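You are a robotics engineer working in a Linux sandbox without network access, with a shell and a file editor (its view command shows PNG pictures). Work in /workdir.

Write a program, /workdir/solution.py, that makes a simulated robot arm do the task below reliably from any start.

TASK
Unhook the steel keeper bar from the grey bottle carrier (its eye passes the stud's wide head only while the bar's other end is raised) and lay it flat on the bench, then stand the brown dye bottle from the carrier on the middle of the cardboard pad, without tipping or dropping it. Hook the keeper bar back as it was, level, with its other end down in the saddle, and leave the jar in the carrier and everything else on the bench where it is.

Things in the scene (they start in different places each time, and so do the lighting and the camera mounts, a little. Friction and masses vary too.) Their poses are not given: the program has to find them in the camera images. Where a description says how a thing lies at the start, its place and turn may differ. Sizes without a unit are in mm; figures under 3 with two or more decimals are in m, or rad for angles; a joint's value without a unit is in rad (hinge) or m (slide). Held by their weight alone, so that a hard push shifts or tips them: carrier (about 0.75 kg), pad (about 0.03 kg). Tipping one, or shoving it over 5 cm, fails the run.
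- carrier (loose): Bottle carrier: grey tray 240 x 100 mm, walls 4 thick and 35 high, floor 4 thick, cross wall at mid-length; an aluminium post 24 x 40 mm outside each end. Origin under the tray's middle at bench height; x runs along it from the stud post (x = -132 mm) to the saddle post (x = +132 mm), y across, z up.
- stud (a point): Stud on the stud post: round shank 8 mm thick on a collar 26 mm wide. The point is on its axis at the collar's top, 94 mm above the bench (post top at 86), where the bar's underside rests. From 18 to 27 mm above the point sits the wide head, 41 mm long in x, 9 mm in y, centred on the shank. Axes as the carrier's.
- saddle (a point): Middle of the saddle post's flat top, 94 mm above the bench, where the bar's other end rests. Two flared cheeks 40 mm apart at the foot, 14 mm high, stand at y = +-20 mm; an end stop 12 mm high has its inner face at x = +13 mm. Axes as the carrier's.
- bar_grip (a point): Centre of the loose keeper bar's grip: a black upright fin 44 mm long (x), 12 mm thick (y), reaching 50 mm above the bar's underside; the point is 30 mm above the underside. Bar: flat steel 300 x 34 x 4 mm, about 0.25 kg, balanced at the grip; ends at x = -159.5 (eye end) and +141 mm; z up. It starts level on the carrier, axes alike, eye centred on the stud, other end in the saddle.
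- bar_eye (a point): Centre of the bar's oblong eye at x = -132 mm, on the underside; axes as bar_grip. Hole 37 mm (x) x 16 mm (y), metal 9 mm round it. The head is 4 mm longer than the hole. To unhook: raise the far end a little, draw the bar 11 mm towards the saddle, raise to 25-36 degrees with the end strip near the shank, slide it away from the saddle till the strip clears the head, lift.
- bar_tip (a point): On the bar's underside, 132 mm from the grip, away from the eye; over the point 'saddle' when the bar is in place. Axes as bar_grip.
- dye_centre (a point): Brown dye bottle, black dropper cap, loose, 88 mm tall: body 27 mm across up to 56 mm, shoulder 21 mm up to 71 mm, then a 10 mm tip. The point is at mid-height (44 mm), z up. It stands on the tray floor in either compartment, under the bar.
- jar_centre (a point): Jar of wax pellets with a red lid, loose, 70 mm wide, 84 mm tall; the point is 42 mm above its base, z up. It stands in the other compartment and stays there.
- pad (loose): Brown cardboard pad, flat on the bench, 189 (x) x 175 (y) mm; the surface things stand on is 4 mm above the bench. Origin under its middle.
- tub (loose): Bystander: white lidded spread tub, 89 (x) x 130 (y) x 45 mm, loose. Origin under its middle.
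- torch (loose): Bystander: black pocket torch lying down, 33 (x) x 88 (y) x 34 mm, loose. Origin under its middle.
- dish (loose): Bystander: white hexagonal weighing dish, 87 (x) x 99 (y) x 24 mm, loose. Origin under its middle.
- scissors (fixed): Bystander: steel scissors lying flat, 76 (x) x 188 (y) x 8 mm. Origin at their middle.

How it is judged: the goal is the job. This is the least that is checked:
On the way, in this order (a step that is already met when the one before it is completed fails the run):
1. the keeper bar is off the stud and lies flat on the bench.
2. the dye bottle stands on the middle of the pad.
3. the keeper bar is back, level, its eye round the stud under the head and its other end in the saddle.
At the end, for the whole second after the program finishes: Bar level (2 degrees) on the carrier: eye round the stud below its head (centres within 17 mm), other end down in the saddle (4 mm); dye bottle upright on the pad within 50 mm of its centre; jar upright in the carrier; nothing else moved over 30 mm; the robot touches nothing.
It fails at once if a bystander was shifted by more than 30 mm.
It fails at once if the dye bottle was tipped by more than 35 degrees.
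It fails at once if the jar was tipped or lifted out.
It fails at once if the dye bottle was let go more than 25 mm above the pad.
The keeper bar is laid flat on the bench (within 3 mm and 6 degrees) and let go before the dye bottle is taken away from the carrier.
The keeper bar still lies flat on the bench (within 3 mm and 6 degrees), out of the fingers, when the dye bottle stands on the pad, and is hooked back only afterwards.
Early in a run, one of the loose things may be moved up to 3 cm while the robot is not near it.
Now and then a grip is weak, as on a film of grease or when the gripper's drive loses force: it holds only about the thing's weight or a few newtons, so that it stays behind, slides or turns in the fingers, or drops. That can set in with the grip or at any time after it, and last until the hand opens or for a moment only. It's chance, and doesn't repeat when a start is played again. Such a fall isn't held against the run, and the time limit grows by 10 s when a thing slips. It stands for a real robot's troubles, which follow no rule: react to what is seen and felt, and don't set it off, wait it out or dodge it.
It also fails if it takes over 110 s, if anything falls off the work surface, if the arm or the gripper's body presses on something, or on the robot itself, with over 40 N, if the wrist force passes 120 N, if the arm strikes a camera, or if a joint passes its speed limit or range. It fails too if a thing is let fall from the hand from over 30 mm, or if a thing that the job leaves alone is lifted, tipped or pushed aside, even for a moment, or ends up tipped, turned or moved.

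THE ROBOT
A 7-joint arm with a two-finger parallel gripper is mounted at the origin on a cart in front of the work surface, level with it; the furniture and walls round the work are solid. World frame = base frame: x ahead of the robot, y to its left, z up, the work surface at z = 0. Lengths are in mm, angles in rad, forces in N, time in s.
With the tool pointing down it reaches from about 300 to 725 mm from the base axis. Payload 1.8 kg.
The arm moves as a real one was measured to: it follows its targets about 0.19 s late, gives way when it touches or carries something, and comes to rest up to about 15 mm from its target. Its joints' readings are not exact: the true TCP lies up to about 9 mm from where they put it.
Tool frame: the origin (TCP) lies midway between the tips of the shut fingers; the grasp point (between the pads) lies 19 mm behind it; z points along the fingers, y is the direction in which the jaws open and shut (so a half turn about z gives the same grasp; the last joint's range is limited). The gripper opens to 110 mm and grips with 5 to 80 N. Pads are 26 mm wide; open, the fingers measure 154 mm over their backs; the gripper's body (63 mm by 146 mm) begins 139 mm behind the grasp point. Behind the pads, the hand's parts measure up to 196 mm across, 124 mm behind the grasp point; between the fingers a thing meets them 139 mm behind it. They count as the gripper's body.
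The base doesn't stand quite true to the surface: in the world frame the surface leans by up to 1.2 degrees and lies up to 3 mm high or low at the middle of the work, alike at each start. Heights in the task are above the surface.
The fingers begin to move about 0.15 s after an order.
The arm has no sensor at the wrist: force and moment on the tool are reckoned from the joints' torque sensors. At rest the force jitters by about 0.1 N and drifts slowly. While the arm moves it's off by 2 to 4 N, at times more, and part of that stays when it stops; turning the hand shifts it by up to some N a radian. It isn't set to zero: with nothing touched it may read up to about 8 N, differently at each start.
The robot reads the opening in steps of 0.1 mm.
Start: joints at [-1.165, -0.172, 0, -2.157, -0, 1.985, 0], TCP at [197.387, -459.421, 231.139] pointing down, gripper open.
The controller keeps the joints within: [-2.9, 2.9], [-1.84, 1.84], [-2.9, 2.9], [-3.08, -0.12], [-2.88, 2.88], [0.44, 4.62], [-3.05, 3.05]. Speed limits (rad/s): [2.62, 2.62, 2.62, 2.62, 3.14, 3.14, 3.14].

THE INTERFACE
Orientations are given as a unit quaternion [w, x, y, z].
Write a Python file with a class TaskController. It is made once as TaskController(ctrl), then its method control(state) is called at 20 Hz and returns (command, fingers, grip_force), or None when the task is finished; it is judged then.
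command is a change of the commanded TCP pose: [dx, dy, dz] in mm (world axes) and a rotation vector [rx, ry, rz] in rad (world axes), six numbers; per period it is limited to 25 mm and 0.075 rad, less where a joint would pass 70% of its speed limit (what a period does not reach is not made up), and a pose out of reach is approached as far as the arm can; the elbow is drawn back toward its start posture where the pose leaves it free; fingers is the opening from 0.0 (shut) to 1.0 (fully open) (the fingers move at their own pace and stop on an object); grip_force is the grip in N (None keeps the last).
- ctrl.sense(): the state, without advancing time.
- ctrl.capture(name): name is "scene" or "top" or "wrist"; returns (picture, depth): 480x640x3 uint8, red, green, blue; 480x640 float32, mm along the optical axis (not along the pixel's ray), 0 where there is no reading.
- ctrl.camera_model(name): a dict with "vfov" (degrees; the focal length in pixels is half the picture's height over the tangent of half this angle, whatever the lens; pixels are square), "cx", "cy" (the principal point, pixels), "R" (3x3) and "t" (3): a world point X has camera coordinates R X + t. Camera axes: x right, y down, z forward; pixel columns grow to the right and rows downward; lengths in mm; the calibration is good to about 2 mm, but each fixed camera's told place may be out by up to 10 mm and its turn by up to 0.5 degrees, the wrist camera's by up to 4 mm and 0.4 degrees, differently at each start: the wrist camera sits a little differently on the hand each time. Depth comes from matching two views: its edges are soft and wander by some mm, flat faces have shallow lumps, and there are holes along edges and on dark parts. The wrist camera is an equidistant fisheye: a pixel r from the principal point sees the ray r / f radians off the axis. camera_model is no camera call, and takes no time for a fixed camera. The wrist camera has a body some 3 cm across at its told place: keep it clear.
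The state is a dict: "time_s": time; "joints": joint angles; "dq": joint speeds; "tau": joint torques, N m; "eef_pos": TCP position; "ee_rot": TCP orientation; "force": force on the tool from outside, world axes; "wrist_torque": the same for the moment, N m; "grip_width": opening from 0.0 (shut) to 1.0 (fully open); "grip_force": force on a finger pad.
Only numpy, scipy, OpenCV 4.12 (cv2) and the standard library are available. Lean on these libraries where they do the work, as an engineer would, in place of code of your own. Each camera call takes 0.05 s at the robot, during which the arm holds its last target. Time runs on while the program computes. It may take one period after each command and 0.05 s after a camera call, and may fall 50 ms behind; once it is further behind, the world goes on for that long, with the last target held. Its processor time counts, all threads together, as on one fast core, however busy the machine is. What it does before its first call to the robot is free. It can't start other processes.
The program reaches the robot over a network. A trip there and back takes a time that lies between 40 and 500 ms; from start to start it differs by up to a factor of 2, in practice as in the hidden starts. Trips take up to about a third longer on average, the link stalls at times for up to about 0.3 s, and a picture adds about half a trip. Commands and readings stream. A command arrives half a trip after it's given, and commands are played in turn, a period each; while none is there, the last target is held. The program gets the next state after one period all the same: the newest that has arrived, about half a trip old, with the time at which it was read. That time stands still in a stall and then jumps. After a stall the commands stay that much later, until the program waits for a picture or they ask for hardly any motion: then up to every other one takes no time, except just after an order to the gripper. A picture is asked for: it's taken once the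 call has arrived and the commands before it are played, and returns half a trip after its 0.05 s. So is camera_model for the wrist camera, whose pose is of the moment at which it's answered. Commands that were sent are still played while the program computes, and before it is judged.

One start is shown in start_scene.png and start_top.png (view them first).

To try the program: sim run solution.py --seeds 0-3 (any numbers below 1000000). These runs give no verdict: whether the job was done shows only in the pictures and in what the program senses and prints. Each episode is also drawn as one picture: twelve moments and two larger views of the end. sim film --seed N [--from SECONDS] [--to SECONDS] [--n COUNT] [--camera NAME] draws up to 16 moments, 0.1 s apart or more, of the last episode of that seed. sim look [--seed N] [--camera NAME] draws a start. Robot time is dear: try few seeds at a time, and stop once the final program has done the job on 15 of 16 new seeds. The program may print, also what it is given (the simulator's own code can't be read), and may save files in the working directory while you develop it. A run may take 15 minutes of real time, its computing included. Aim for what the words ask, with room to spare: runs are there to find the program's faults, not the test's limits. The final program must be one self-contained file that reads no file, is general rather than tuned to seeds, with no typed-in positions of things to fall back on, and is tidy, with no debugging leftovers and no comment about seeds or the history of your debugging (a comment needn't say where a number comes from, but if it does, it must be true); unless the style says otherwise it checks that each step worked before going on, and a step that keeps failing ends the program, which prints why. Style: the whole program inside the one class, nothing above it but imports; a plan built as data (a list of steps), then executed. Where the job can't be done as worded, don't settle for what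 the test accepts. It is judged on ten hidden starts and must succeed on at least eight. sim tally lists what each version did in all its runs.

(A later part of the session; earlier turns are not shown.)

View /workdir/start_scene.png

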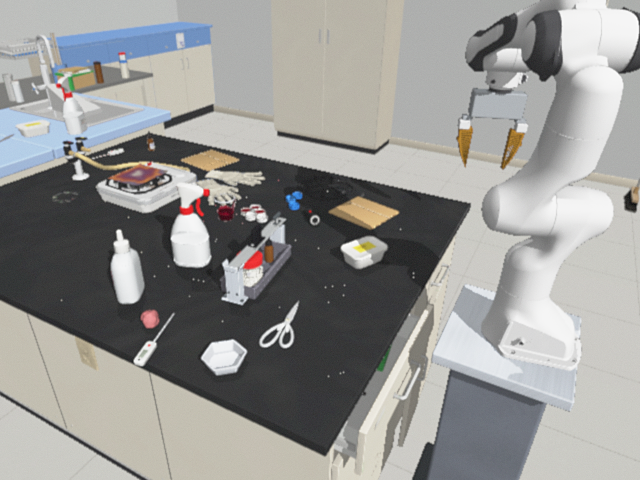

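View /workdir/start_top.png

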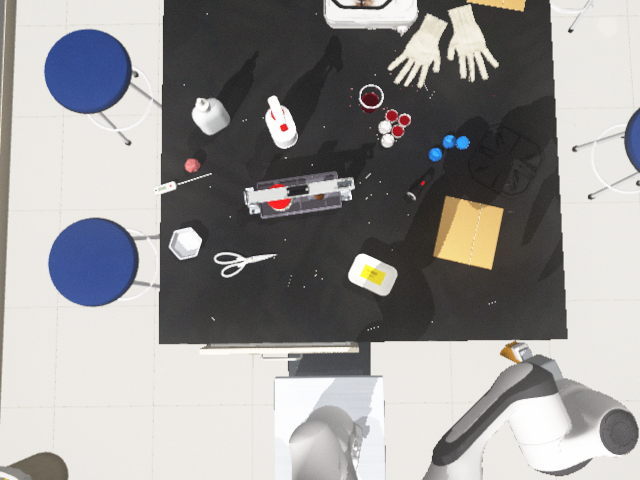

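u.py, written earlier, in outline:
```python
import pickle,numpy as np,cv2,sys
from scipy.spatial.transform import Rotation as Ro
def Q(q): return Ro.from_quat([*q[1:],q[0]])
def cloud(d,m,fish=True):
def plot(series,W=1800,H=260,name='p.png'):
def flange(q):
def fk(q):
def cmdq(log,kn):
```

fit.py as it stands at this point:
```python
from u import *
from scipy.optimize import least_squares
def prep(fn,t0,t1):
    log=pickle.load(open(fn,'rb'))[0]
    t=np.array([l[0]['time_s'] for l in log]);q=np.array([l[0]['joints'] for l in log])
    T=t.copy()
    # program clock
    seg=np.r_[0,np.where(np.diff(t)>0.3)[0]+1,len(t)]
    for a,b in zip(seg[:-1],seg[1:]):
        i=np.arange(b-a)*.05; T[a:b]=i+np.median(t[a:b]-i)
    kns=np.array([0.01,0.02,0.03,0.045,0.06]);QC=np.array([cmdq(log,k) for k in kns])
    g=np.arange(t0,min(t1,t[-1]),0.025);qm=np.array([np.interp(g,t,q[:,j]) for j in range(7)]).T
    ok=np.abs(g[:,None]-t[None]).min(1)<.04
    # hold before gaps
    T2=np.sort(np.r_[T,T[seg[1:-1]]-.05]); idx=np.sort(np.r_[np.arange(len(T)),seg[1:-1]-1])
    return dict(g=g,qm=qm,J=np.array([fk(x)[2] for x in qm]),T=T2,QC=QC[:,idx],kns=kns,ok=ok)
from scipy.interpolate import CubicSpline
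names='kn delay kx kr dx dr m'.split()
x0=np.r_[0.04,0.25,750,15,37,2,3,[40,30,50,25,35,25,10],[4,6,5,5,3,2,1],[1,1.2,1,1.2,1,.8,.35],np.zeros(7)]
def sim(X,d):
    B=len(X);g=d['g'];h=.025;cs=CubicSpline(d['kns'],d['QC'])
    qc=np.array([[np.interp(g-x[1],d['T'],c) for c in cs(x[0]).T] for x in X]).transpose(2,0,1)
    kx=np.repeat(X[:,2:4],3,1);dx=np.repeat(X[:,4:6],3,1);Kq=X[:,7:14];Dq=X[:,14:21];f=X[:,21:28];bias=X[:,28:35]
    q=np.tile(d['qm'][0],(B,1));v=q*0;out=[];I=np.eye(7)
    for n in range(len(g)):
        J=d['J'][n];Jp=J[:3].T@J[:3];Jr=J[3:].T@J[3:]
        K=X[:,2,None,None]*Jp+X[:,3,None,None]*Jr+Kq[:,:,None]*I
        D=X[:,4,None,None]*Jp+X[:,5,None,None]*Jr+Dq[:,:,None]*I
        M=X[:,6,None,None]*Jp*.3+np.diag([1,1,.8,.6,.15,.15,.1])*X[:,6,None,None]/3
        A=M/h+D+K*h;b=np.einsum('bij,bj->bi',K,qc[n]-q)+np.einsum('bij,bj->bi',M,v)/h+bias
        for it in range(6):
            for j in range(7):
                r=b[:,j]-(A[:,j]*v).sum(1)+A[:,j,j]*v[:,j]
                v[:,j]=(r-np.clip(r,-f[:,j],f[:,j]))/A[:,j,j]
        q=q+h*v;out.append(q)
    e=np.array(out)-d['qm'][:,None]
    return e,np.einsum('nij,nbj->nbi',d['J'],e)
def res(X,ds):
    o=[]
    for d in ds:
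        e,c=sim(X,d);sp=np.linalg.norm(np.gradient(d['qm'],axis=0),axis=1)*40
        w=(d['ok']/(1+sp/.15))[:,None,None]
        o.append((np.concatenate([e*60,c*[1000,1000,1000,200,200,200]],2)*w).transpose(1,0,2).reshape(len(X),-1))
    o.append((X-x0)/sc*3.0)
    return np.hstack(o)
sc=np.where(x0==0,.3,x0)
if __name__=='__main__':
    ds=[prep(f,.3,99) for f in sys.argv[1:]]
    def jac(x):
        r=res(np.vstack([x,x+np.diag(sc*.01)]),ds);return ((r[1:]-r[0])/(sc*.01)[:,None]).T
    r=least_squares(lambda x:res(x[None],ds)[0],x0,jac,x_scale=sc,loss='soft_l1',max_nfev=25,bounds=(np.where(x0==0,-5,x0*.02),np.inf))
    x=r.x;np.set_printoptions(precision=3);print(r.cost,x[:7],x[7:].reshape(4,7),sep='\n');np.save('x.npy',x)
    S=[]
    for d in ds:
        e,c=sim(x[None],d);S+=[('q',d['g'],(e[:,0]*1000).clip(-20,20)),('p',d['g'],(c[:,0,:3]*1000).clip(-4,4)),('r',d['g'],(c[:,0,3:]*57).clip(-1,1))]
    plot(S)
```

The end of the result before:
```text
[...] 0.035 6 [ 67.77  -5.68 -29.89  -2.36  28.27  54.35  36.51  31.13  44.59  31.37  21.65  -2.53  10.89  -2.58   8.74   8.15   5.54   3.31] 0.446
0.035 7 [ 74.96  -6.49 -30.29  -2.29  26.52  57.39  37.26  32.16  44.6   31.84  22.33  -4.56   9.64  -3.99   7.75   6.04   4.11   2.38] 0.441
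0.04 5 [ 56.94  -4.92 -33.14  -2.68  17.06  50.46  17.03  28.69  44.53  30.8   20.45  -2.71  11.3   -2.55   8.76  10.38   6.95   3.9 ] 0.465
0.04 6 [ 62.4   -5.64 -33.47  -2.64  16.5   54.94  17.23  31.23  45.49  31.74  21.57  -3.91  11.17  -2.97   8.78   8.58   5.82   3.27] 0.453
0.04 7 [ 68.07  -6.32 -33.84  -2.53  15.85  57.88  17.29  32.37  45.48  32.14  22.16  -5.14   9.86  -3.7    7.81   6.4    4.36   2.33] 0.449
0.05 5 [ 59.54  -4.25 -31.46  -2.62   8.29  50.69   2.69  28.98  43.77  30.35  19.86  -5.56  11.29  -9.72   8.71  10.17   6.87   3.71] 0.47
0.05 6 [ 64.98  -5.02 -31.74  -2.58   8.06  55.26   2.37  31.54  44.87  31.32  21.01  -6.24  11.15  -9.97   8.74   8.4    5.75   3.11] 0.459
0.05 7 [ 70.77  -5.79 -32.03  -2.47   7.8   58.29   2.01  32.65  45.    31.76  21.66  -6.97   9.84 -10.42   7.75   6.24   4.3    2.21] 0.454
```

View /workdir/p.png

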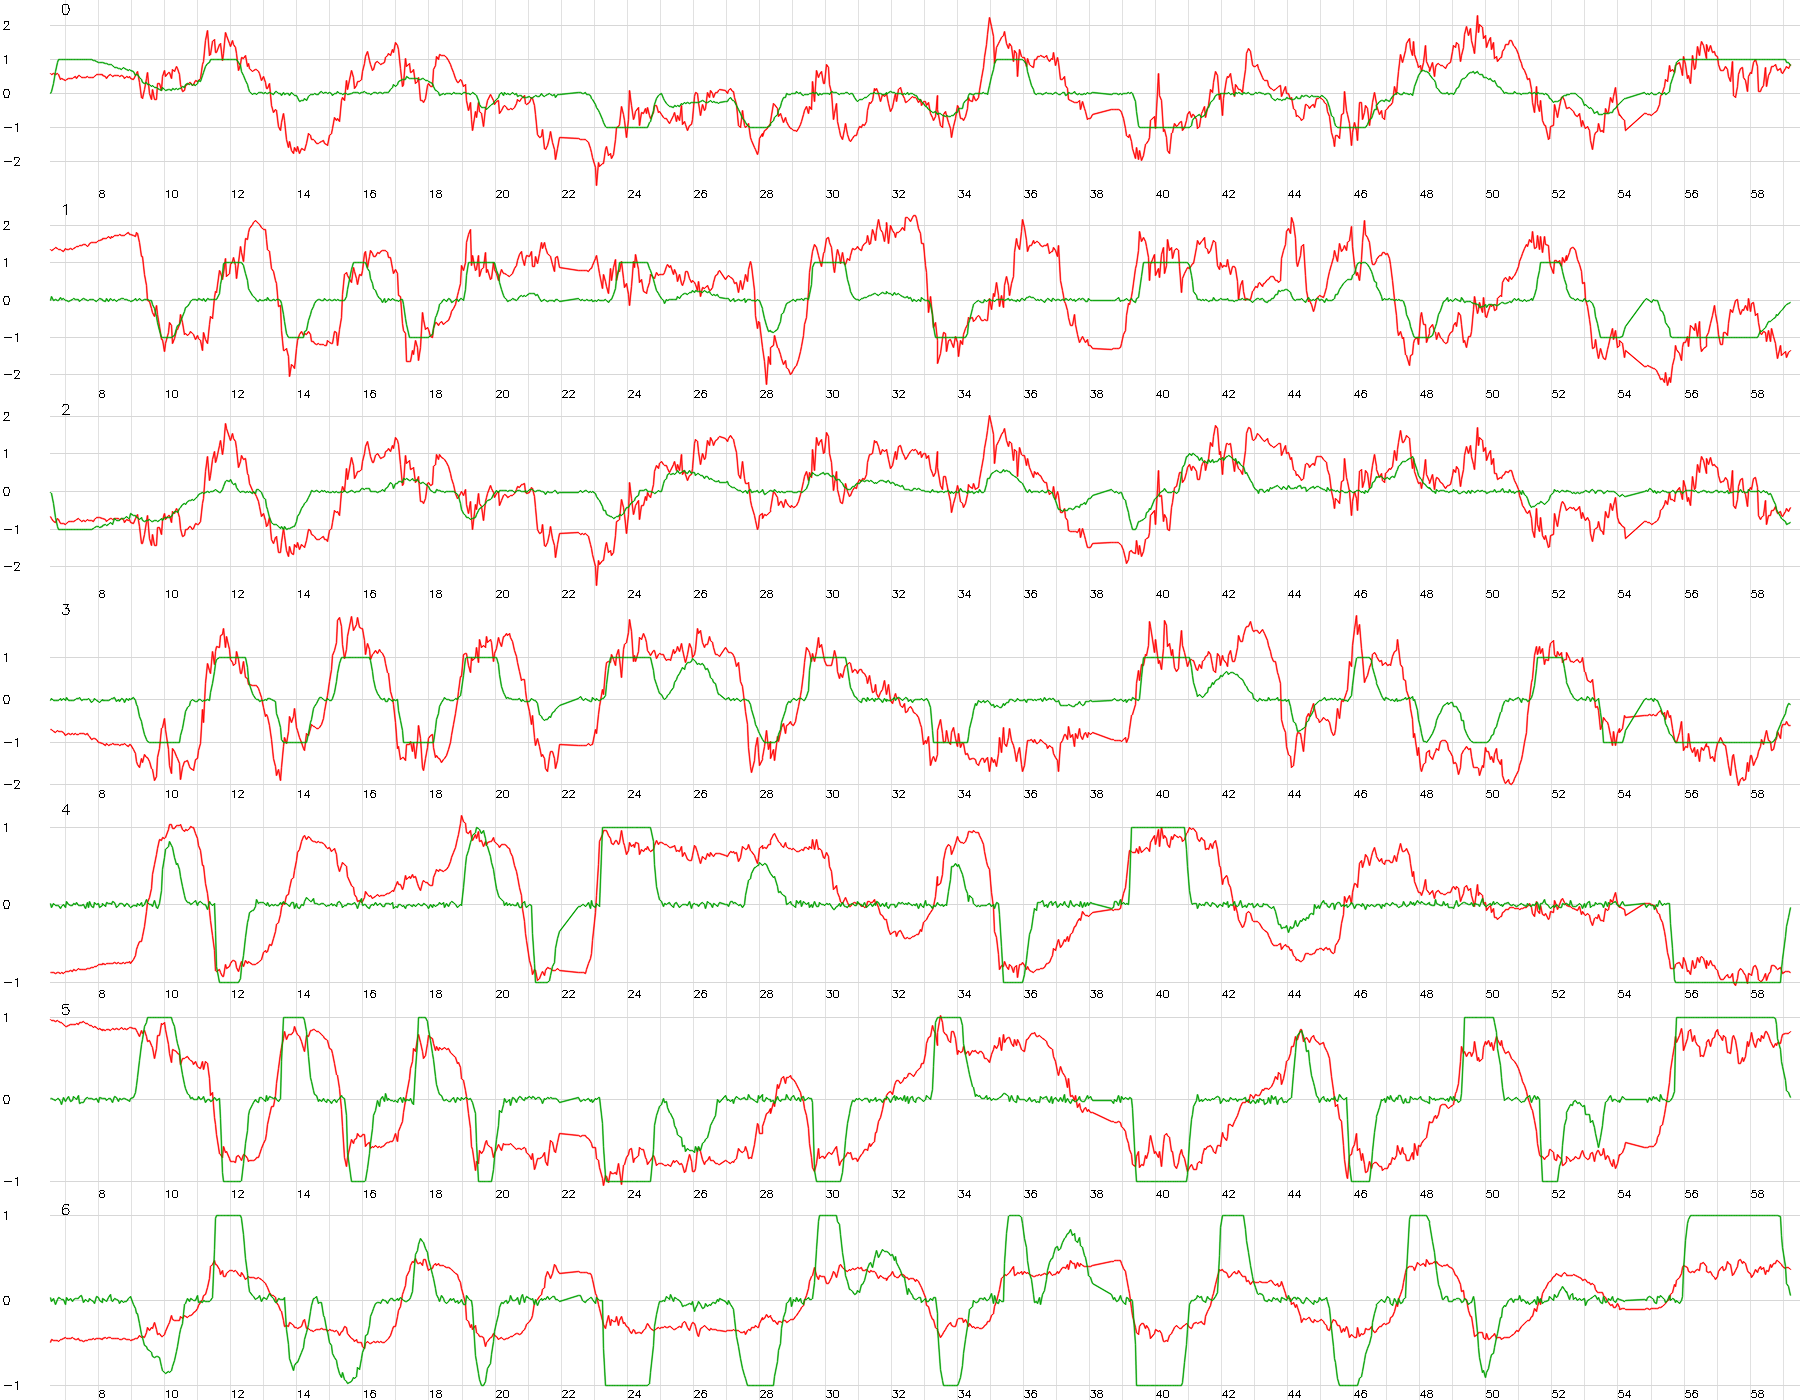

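```bash
cd /workdir; python3 - <<'E'
s=open('fit.py').read()
s=s.replace("x0=np.r_[0.04,0.25,750,15,37,2,3,[40,30,50,25,35,25,10],[4,6,5,5,3,2,1],[1,1.2,1,1.2,1,.8,.35],np.zeros(7)]","x0=np.r_[0.035,0.3,600,15,37,2,3,[40,30,50,25,35,25,10],[4,6,5,5,3,2,1],[.75,1.1,.85,1.1,.8,.72,.35],np.zeros(7),0.24]")
s=s.replace("Jp=J[:3].T@J[:3];","Jf=J[:3]-X[:,35,None,None]*np.cross(J[3:].T,J[3:,6]).T;Jp=Jf.transpose(0,2,1)@Jf;")
s=s.replace("sc=np.where(x0==0,.3,x0)","sc=np.where(x0==0,.3,x0);sc[21:28]*=.1")
s=s.replace("x[7:].reshape(4,7)","x[7:35].reshape(4,7),x[35:]")
open('fit.py','w').write(s)
E
time OMP_NUM_THREADS=1 python3 fit.py d/ex0.pk; OMP_NUM_THREADS=1 python3 fit.py d/ex1.pk
```

View /workdir/p.png

```text
302.01805189321783
[  0.033   0.324 368.719  14.314  31.762   1.524   2.341]
[[38.739 32.992 78.465 22.59  31.794 22.005 10.348]
 [ 5.373 10.052  7.744  3.976  4.561  1.756  1.495]
 [ 0.765  1.087  0.833  0.768  0.803  0.723  0.349]
 [ 0.083  0.727  0.05  -0.04   0.     0.03  -0.006]]
[0.235]
382.82181559500975
[  0.037   0.347 434.419  16.032  34.531   2.161   2.547]
[[31.455 23.155 52.438 30.349 35.233 22.842 10.037]
 [ 4.931  5.945  4.303  6.375  2.809  1.239  1.214]
 [ 0.742  1.05   0.702  0.99   0.912  0.748  0.359]
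 [ 0.088  0.792 -0.117  0.023 -0.032  0.052  0.002]]
[0.251]

real	0m22.900s
user	0m22.462s
sys	0m0.209s
```

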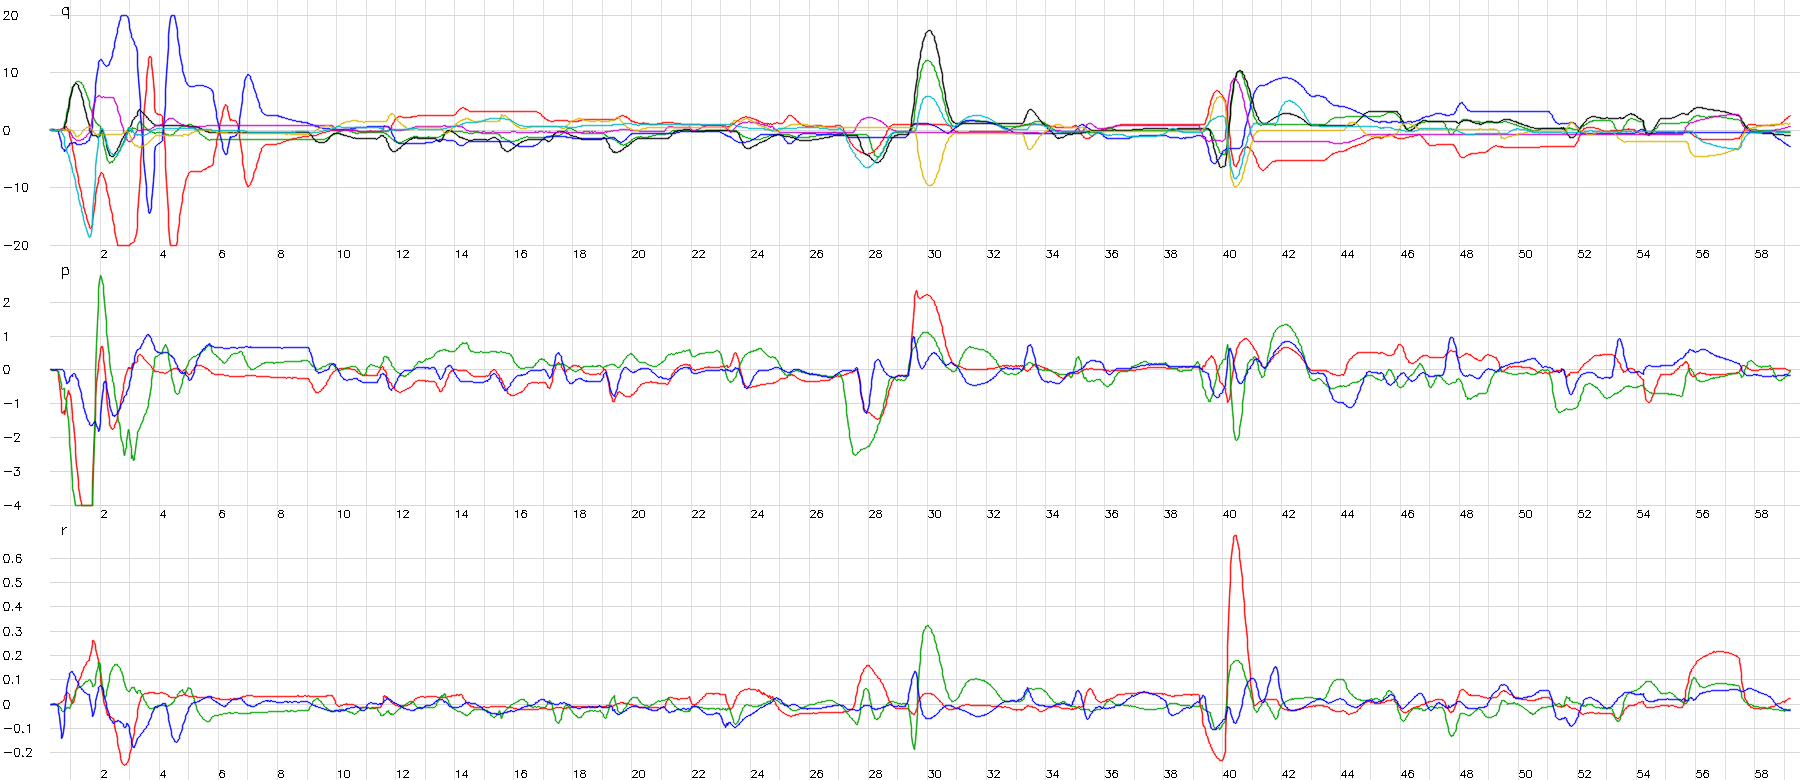

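```bash
cd /workdir; cat > fit2.py <<'E'
from fit import *
ds=[prep(f'd/ex{i}.pk',.3,99) for i in (0,1)]
base=x0.copy();base[2]=400;base[35]=.2413
idx=np.r_[0,1,6,21:35]
def full(Y,k):
    X=np.tile(base,(len(Y),1));X[:,idx]=Y[:,:-1];X[:,1]+=k*Y[:,-1];return X
def R(Y): return np.hstack([res(full(Y,k),[d])[:,:-36] for k,d in enumerate(ds)])
s=np.r_[np.where(x0==0,.3,x0)[idx],.1]
def jac(y):
    r=R(np.vstack([y,y+np.diag(s*.01)]));return ((r[1:]-r[0])/(s*.01)[:,None]).T
r=least_squares(lambda y:R(y[None])[0],np.r_[base[idx],0.02],jac,x_scale=s,loss='soft_l1',max_nfev=15);np.set_printoptions(precision=3);print(r.cost,r.x)
E
OMP_NUM_THREADS=1 python3 fit2.py
cat > v9.py <<'E'
from u import *
rows=[]
V=[]
for k in (0,1):
    o=pickle.load(open(f'd/cap{k}.pk','rb'));V.append((*o['wrist'],o['st']))
for k,i in ((0,2),(1,2)):
    V.append(pickle.load(open(f'd/ex{k}.pk','rb'))[1][i][1:])
for im,d,m,st in V:
    P=(cloud(d,m)-st['eef_pos'])@Q(st['ee_rot']).as_matrix();k=(d>0)&(P[...,2]>-110)&(P[...,2]<15);P=P[k];print(st['grip_width']*110)
    a=np.zeros((500,1900,3),'u1');col=cv2.applyColorMap(np.clip((abs(P[:,1])-st['grip_width']*55+8)*12,0,255).astype('u1'),cv2.COLORMAP_TURBO)[:,0]
    def dr(u,v,c): 
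        k=(u>=0)&(u<1900)&(v>=0)&(v<500);a[v[k].astype(int),u[k].astype(int)]=c[k]
    dr(P[:,1]*5+450,P[:,2]*5+440,col)
    for s,x in((1,1150),(-1,1600)):
        k=P[:,1]*s>0;dr(P[k,0]*5+x,P[k,2]*5+440,col[k]);cv2.line(a,(x,0),(x,500),(255,255,255))
    cv2.line(a,(0,440),(1900,440),(255,255,255));cv2.line(a,(450,0),(450,500),(255,255,255));rows.append(a[60:])
cv2.imwrite('m.png',np.vstack(rows))
for k in (0,1):
  for p in pickle.load(open(f'd/ex{k}.pk','rb'))[1]:
    if p[0]!='wrist':continue
    _,im,d,m,st=p;W=cloud(d,m);B=W[(d>0)&(abs(W[...,2])<25)&(W[...,0]>330)&(W[...,0]<900)&(abs(W[...,1])<400)&(im.max(2)<90)][::10];w=np.ones(len(B),bool)
    for th in (8,4,2,2):
        A=np.c_[B[:,:2]-[550,0],np.ones(len(B))];c=np.linalg.lstsq(A[w],B[w,2],rcond=None)[0];w=abs(A@c-B[:,2])<th
    H=W[...,2]-(W[...,:2]-[550,0])@c[:2]-c[2]
    kk=(d>0)&(abs(H-121)<4)&(W[...,1]<-50)&(W[...,1]>-190)&(abs(W[...,0]-580)<60)
    print(k,c*[57,57,1],np.std((A@c-B[:,2])[w]).round(2),kk.sum(),W[kk].mean(0),np.median(H[kk]).round(2), np.median(H[(d>0)&(abs(H-98)<4)]).round(2))
E
python3 v9.py
```

View /workdir/m.png

```text
958.6942186963436 [ 0.035  0.334  1.886  0.828  1.073  0.592  0.839  0.893  0.797  0.351  0.094  0.783 -0.069 -0.006 -0.021  0.047 -0.001  0.009]
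109.94823529411764
109.94823529411764
49.48705882352941
33.025882352941174
0 [ 1.41 -0.92  6.15] 0.84 244 [ 563.89 -146.15  128.52] 119.78 97.39
0 [ 1.29 -0.59  5.35] 0.78 510 [ 561.79 -144.49  127.07] 120.05 97.39
0 [ 1.28 -0.57  5.48] 0.78 516 [ 561.73 -143.97  127.14] 120.06 97.4
0 [ 1.27 -0.56  5.61] 0.79 511 [ 561.45 -144.46  127.2 ] 119.99 97.39
0 [ 0.5  -0.6   3.26] 0.84 592 [ 555.53 -148.92  124.66] 119.86 97.4
0 [ 1.26 -0.58  5.51] 0.78 538 [ 561.61 -143.12  127.09] 120.01 97.39
0 [ 1.28 -0.51  5.1 ] 0.74 832 [ 561.51 -142.04  126.61] 120.09 97.39
1 [ 1.09 -0.38  5.59] 0.85 248 [ 620.36 -101.64  127.92] 120.37 97.93
1 [ 1.05 -0.35  4.33] 0.82 381 [ 621.27 -103.71  126.77] 120.67 97.91
1 [ 1.05 -0.28  4.22] 0.8 388 [ 620.77 -102.38  126.43] 120.52 97.85
1 [ 0.73 -0.51  2.92] 0.85 435 [ 618.13 -105.14  125.31] 120.75 97.97
1 [ 0.28 -0.61  0.42] 0.86 299 [ 612.83 -100.1   122.4 ] 120.68 97.89
1 [ 1.05 -0.34  4.33] 0.82 403 [ 620.86 -102.65  126.74] 120.57 97.87
```

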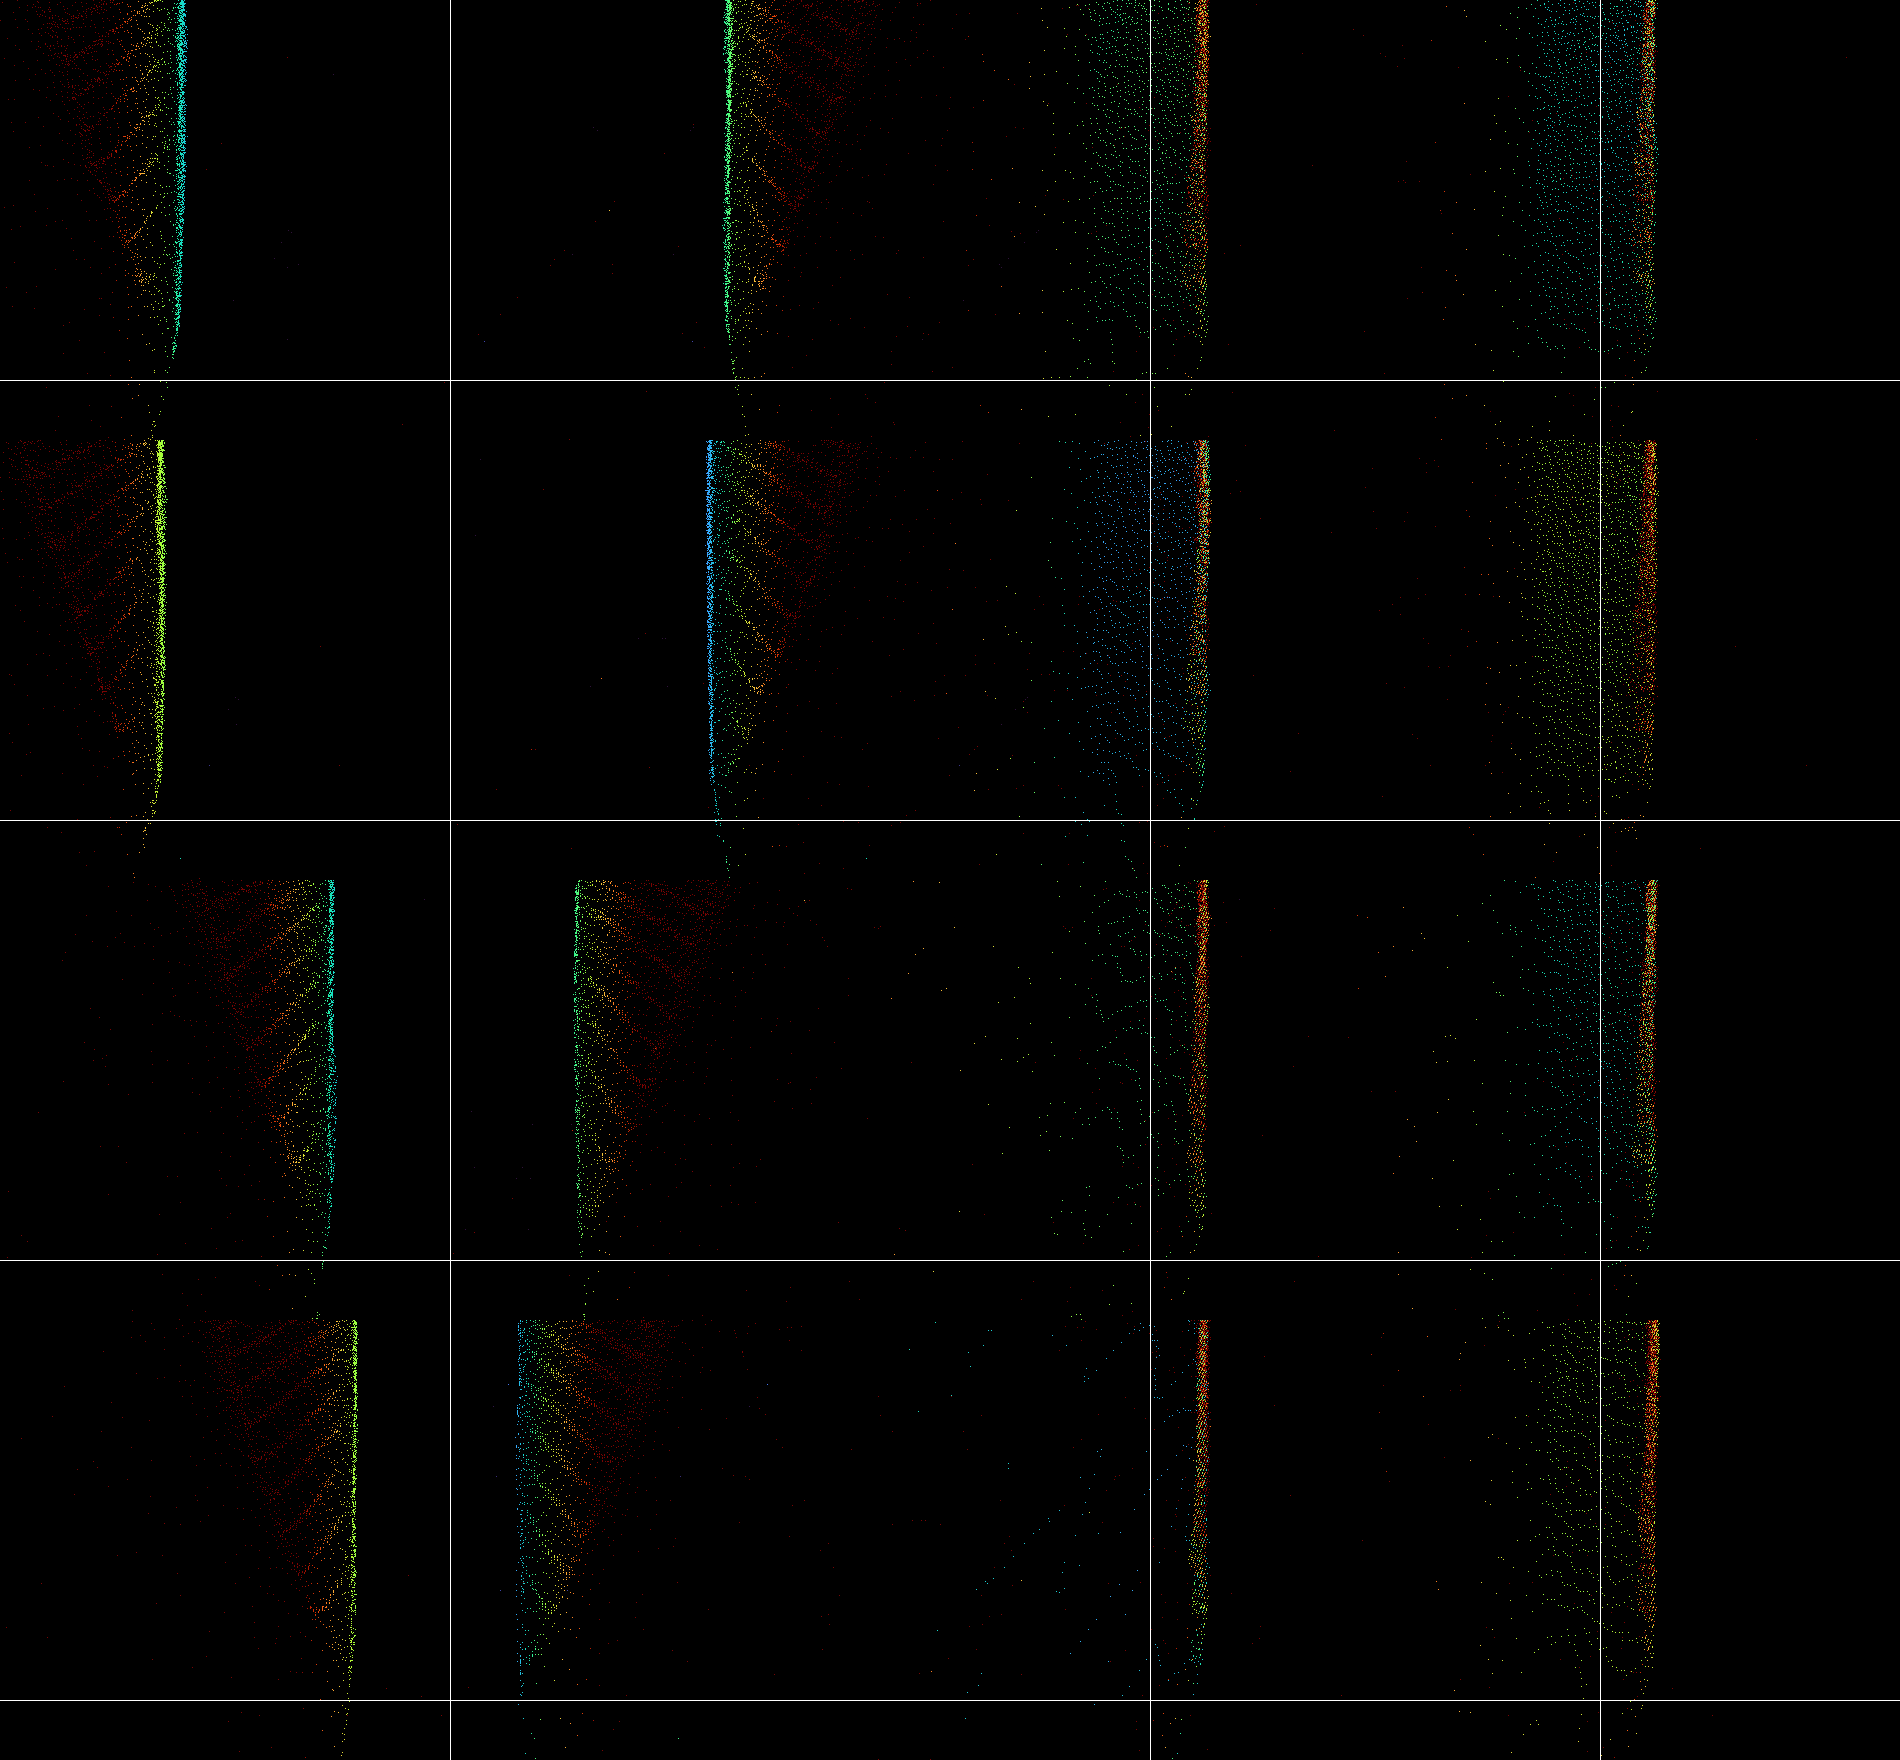

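```bash
cd /workdir; cat > v10.py <<'E'
from u import *
rows=[]
for k,i in ((0,2),(0,7),(1,2),(1,5)):
    _,im,d,m,st=pickle.load(open(f'd/ex{k}.pk','rb'))[1][i]
    W=cloud(d,m);B=W[(d>0)&(abs(W[...,2])<25)&(W[...,0]>330)&(W[...,0]<900)&(abs(W[...,1])<400)&(im.max(2)<90)][::10];w=np.ones(len(B),bool)
    for th in (8,4,2,2):
        A=np.c_[B[:,:2]-[550,0],np.ones(len(B))];c=np.linalg.lstsq(A[w],B[w,2],rcond=None)[0];w=abs(A@c-B[:,2])<th
    H=W[...,2]-(W[...,:2]-[550,0])@c[:2]-c[2]
    kk=(d>0)&(abs(H-121)<3)&(W[...,1]<-50)&(W[...,1]>-190)&(abs(W[...,0]-580)<60);h=W[kk].mean(0)
    a=np.array([[0.4036,0.9149],[-0.358,0.9337]][k]);X=(W[...,:2]-h[:2])@a-132;Y=(W[...,:2]-h[:2])@[-a[1],a[0]]
    o=np.zeros((460,1800,3),'u1');kk=(d>0)&(H<160)&(abs(Y)<57)&(abs(X)<175)
    col=cv2.applyColorMap(np.clip(H[kk]*1.7,0,255).astype('u1'),cv2.COLORMAP_TURBO)[:,0]
    o[(115-Y[kk]*2).astype(int),(X[kk]*2+350).astype(int)]=col
    o[(345-Y[kk]*2).astype(int),(X[kk]*2+350).astype(int)]=im[kk][:,::-1]
    for z in range(0,160,10): cv2.line(o,(750,455-z*3),(1800,455-z*3),(50,50,50))
    for x in range(-160,170,20): cv2.line(o,(1270+x*3,0),(1270+x*3,460),(50,50,50))
    k2=abs(Y[kk])<11;o[(455-H[kk][k2]*3).astype(int).clip(0,459),(X[kk][k2]*3+1270).astype(int)]=col[k2]
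    rows.append(o)
cv2.imwrite('m.png',np.vstack(rows))
E
python3 v10.py
```

View /workdir/m.png

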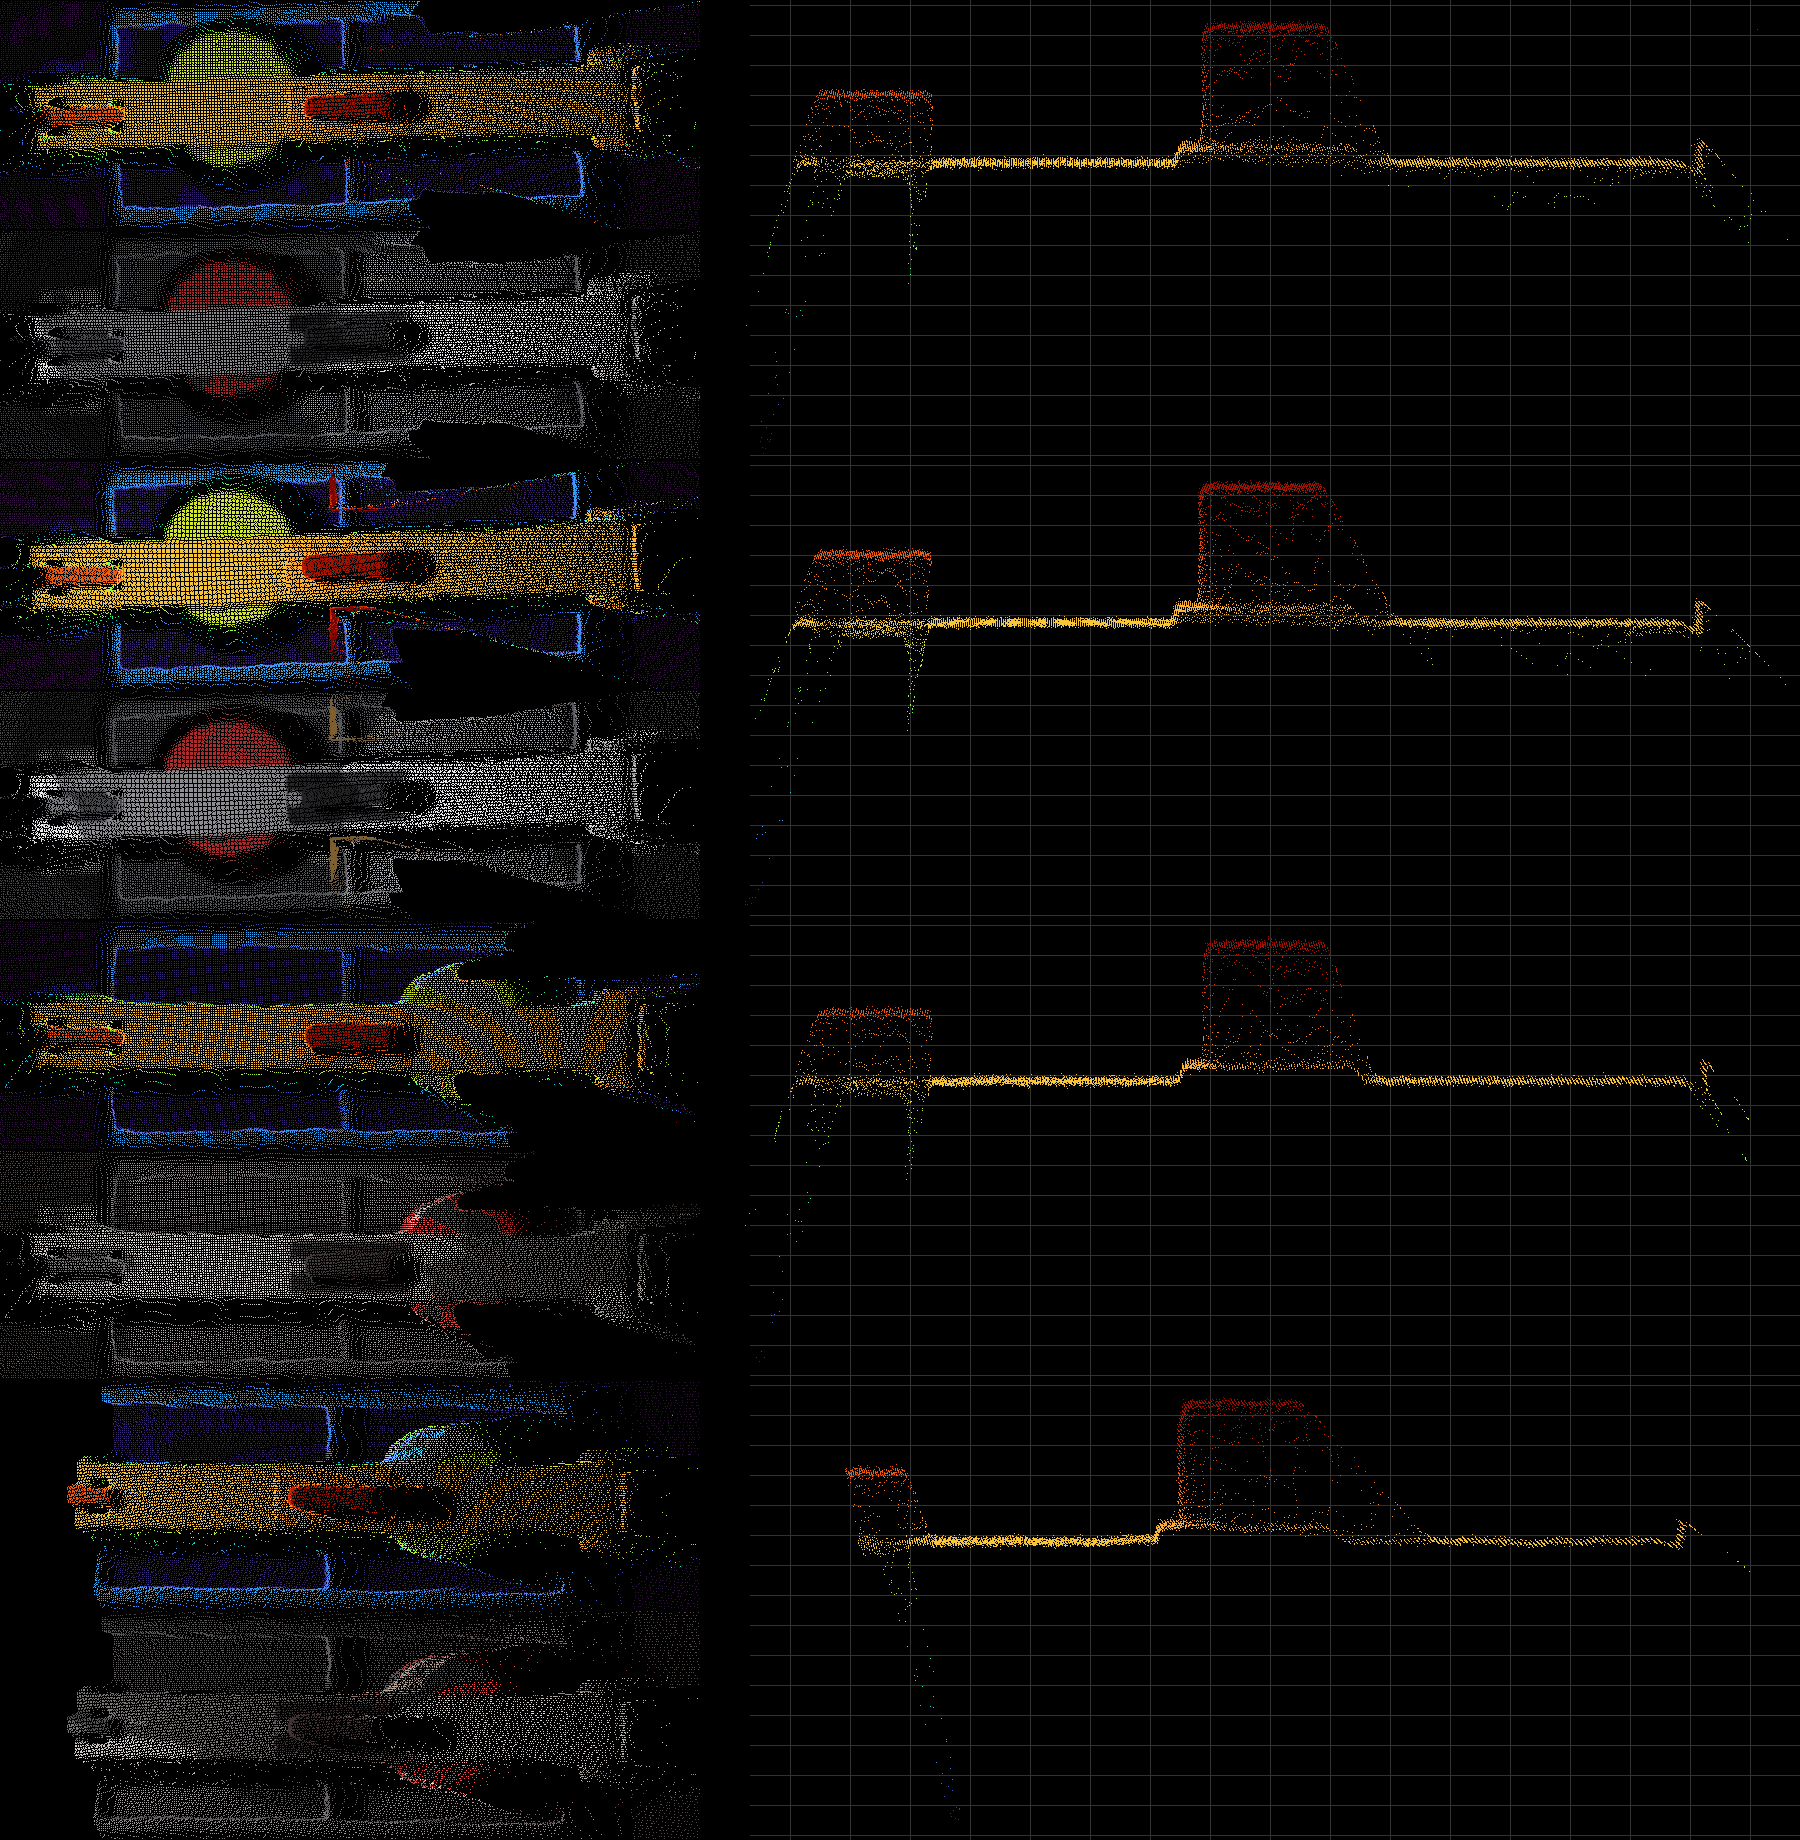

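```bash
cd /workdir; cat > per.py <<'E'
from u import *
from scipy.optimize import least_squares
def pose(p=(0,0,0),r=(0,0,0)):
    T=np.eye(4);T[:3,:3]=cv2.Rodrigues(np.array(r,float))[0];T[:3,3]=p;return T
def app(T,P): return P@T[:3,:3].T+T[:3,3]
inv=np.linalg.inv
def vec(T): return np.r_[T[:3,3],cv2.Rodrigues(T[:3,:3].copy())[0].ravel()]
class View:
    def __init__(s,im,d,m,cam):
        f=240/np.tan(np.radians(m['vfov']/2)); v,u=np.mgrid[:480,:640]
        x,y=(u-m['cx'])/f,(v-m['cy'])/f; r=np.hypot(x,y); k=np.tan(r)/r
        rays=np.dstack([x*k,y*k,np.ones_like(x)])
        K=np.ones((5,5),'u1');far=cv2.dilate(d,K);near=cv2.erode(np.where(d>0,d,9e3).astype('f4'),K)
        d2=np.where((far-near>8)&(d>0),np.where(d-near<far-d,near,far),d)
        s.cam=cam;s.ok=d>0;s.P=app(cam,rays*d2[...,None]);s.raw=app(cam,rays*d[...,None]);s.rgb=im;s.rays=rays
def bench(v):
    P=v.raw[::4,::4][v.ok[::4,::4]&(v.rgb[::4,::4].max(2)<110)];P=P[(abs(P[:,2])<30)&(np.linalg.norm(P[:,:2]-v.cam[:2,3],axis=1)<300)]
    A=np.c_[P[:,:2],np.ones(len(P))];w=np.ones(len(P),bool)
    for th in (10,5,2.5,2):
        c=np.linalg.lstsq(A[w],P[w,2],rcond=None)[0];w=abs(A@c-P[:,2])<th
    return pose((0,0,c[2]),(c[1],-c[0],0))
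def sd(X,b):
    return np.maximum(np.maximum(b[0]-X[:,0],X[:,0]-b[1]),np.maximum(b[2]-X[:,1],X[:,1]-b[3]))
BAR=[(4,(-159.5,141,-17,17),2,[(-155,-108,-12,12),(-35,45,-15,15)]),(9,(-31,31,-12,12),2.5,[(-26,50,-9,9)])]
HEAD=[(121,(-152.5,-111.5,-4.5,4.5),4,[])]
RIM=[(35,(-110,110,46,50),6,[(-200,-100,0,99),(100,200,0,99),(-10,10,0,99)]),(35,(-110,110,-50,-46),6,[(-200,-100,-99,0),(100,200,-99,0),(-10,10,-99,0)])]
def fit(v,T,faces,stiff,gates=(10,5,3.5)):
    P=v.P[v.ok];L=app(inv(T),P);c=app(inv(T),v.cam[:3,3]);sets=[]
    for z,b,tol,skip in faces:
        X=c+(L-c)*((z-c[2])/(L[:,2]-c[2]))[:,None];sets.append(L[(sd(X,b)<gates[0]+6)&(L[:,2]<z+20)])
    x=np.zeros(6)
    for g in gates:
        M=pose(x[:3],x[3:]);Mi=inv(M);grp=[]
        for (z,b,tol,skip),L in zip(faces,sets):
            Y=app(Mi,L);cc=app(Mi,c);X=cc+(Y-cc)*((z-cc[2])/(Y[:,2]-cc[2]))[:,None];e=sd(X,b);h=Y[:,2]-z;k=np.ones(len(L),bool)
            for s in skip:k&=sd(X,s)>0
            on=k&(abs(h)<tol);off=k&(h<-tol);edge=(on|off)&(abs(e)<g);fl=np.flatnonzero(k&(e<-2)&(abs(h)<g));fl=fl[::1+len(fl)//400]
            grp.append((z,b,L[edge],np.where(on[edge],1,-1),L[fl]))
        def res(x):
            Mi=inv(pose(x[:3],x[3:]));cc=app(Mi,c);o=[x*stiff]
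            for z,b,E,sg,F in grp:
                Y=app(Mi,E);X=cc+(Y-cc)*((z-cc[2])/(Y[:,2]-cc[2]))[:,None]
                o+=[np.maximum(0,1+sg*sd(X,b)),app(Mi,F)[:,2]-z]
            return np.concatenate(o)
        x=least_squares(res,x,x_scale=[1,1,1,.01,.01,.01],loss='soft_l1',max_nfev=12,xtol=1e-3,ftol=1e-4).x
    return T@pose(x[:3],x[3:])
def hand(st):
    T=np.eye(4);T[:3,:3]=Q(st['ee_rot']).as_matrix();T[:3,3]=st['eef_pos'];return T
if __name__=='__main__':
  import time;out=[]
  for k in (0,1):
    for p in pickle.load(open(f'd/ex{k}.pk','rb'))[1]:
        if p[0]!='wrist':continue
        _,im,d,m,st=p;E=np.eye(4);E[:3,:3]=m['R'];E[:3,3]=m['t'];v=View(im,d,m,inv(E));t0=time.time();B=bench(v)
        H=app(inv(B),v.raw);kk=(d>0)&(abs(H[...,2]-121)<3)&(H[...,1]<-50)&(H[...,1]>-190)&(abs(H[...,0]-580)<60);h=H[kk].mean(0)
        yaw=[1.18,1.937][k];T=B@pose((h[0],h[1],0),(0,0,yaw))@pose((132,0,0))
        C=fit(v,T,HEAD+RIM,np.array([.1,.1,.1,1e5,1e5,10]));t1=time.time();Ch=fit(v,C,HEAD,np.array([.1,.1,.1,1e5,1e5,1e5]));Cr=fit(v,C,RIM,np.array([1e3,.1,1e3,1e5,1e5,10]))
        Bp=fit(v,C@pose((0,0,94)),BAR,np.array([.1,.1,.1,10,10,10]))
        f=lambda T:vec(T)*[1,1,1,57.3,57.3,57.3]
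        s=pose((-132,0,94));print(k,f(C@s),'bar',f(inv(C@s)@Bp@pose((-132,0,0))),'head',f(inv(C)@Ch)[:3],'rim',f(inv(C@s)@Cr@s)[[1,5]],round(t1-t0,2))
        out.append((k,st['joints'],st['tau'],inv(v.cam)@C,inv(v.cam)@Bp,inv(hand(st))@v.cam))
  pickle.dump(out,open('d/cal.pk','wb'))
E
OMP_NUM_THREADS=1 python3 per.py
```

```text
0 [ 564.6  -146.91  103.32   -1.66   -0.69   67.75] bar [-1.32 -0.14 -0.77  0.59  0.07 -0.07] head [-0.12  0.13 -0.49] rim [-0.2   0.07] 0.11
0 [ 562.26 -144.39  100.96   -1.31   -0.78   68.19] bar [ 0.15 -0.35 -0.46  0.24 -0.04 -0.15] head [-0.03 -0.14 -0.3 ] rim [ 0.36 -0.19] 0.11
0 [ 562.16 -143.99  101.03   -1.27   -0.78   68.17] bar [-0.24 -0.44 -0.56  1.07 -0.03 -0.11] head [-0.1  -0.19 -0.33] rim [ 0.53 -0.25] 0.09
0 [ 561.97 -144.31  101.09   -1.25   -0.79   68.15] bar [ 0.44 -0.43 -0.19 -0.38  0.06 -0.06] head [-0.06 -0.17 -0.32] rim [ 0.37 -0.16] 0.1
0 [ 555.7  -148.61   98.77   -0.83   -0.07   67.97] bar [ 0.62  0.07 -0.58  0.56 -0.16 -0.28] head [ 0.16 -0.17 -0.61] rim [ 0.46 -0.17] 0.11
0 [ 561.78 -144.09  101.04   -1.27   -0.76   68.12] bar [-0.09 -0.4  -0.39 -0.04 -0.   -0.08] head [-0.07 -0.14 -0.33] rim [ 0.33 -0.15] 0.1
0 [ 561.98 -142.26  100.56   -1.22   -0.81   68.36] bar [-0.52 -0.41 -0.63  0.2  -0.07 -0.12] head [-0.12 -0.17 -0.53] rim [ 0.62 -0.35] 0.11
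1 [ 620.95 -102.46  102.63   -1.31   -0.35  110.67] bar [-0.86 -0.14 -0.91 -1.01  0.07 -0.08] head [-0.16  0.08 -0.49] rim [-0.19  0.07] 0.11
1 [ 621.4  -103.5   101.1    -1.25   -0.36  110.75] bar [ 0.71 -0.08 -0.65 -1.74  0.02  0.02] head [-0.07 -0.02 -0.39] rim [ 0.02 -0.  ] 0.1
1 [ 621.11 -102.23  100.59   -1.22   -0.42  110.73] bar [-0.37 -0.22 -0.65  0.64 -0.01  0.06] head [-0.14 -0.09 -0.39] rim [ 0.25 -0.11] 0.1
1 [ 618.55 -106.05   99.48   -1.05    0.01  110.54] bar [-0.21 -0.49 -0.66 -0.44 -0.03  0.18] head [ 0.01 -0.02 -0.44] rim [-0.02  0.01] 0.11
1 [ 615.83 -109.28   96.9    -0.72    0.4   110.32] bar [ 1.73 -0.78 -1.22 -1.55 -0.22  0.21] head [ 0.24 -0.27 -0.87] rim [ 0.18 -0.07] 0.1
1 [ 621.49 -103.49  100.75   -1.25   -0.38  110.71] bar [ 0.87 -0.06 -0.41  0.46  0.06  0.04] head [-0.07 -0.07 -0.42] rim [ 0.1  -0.03] 0.1
```

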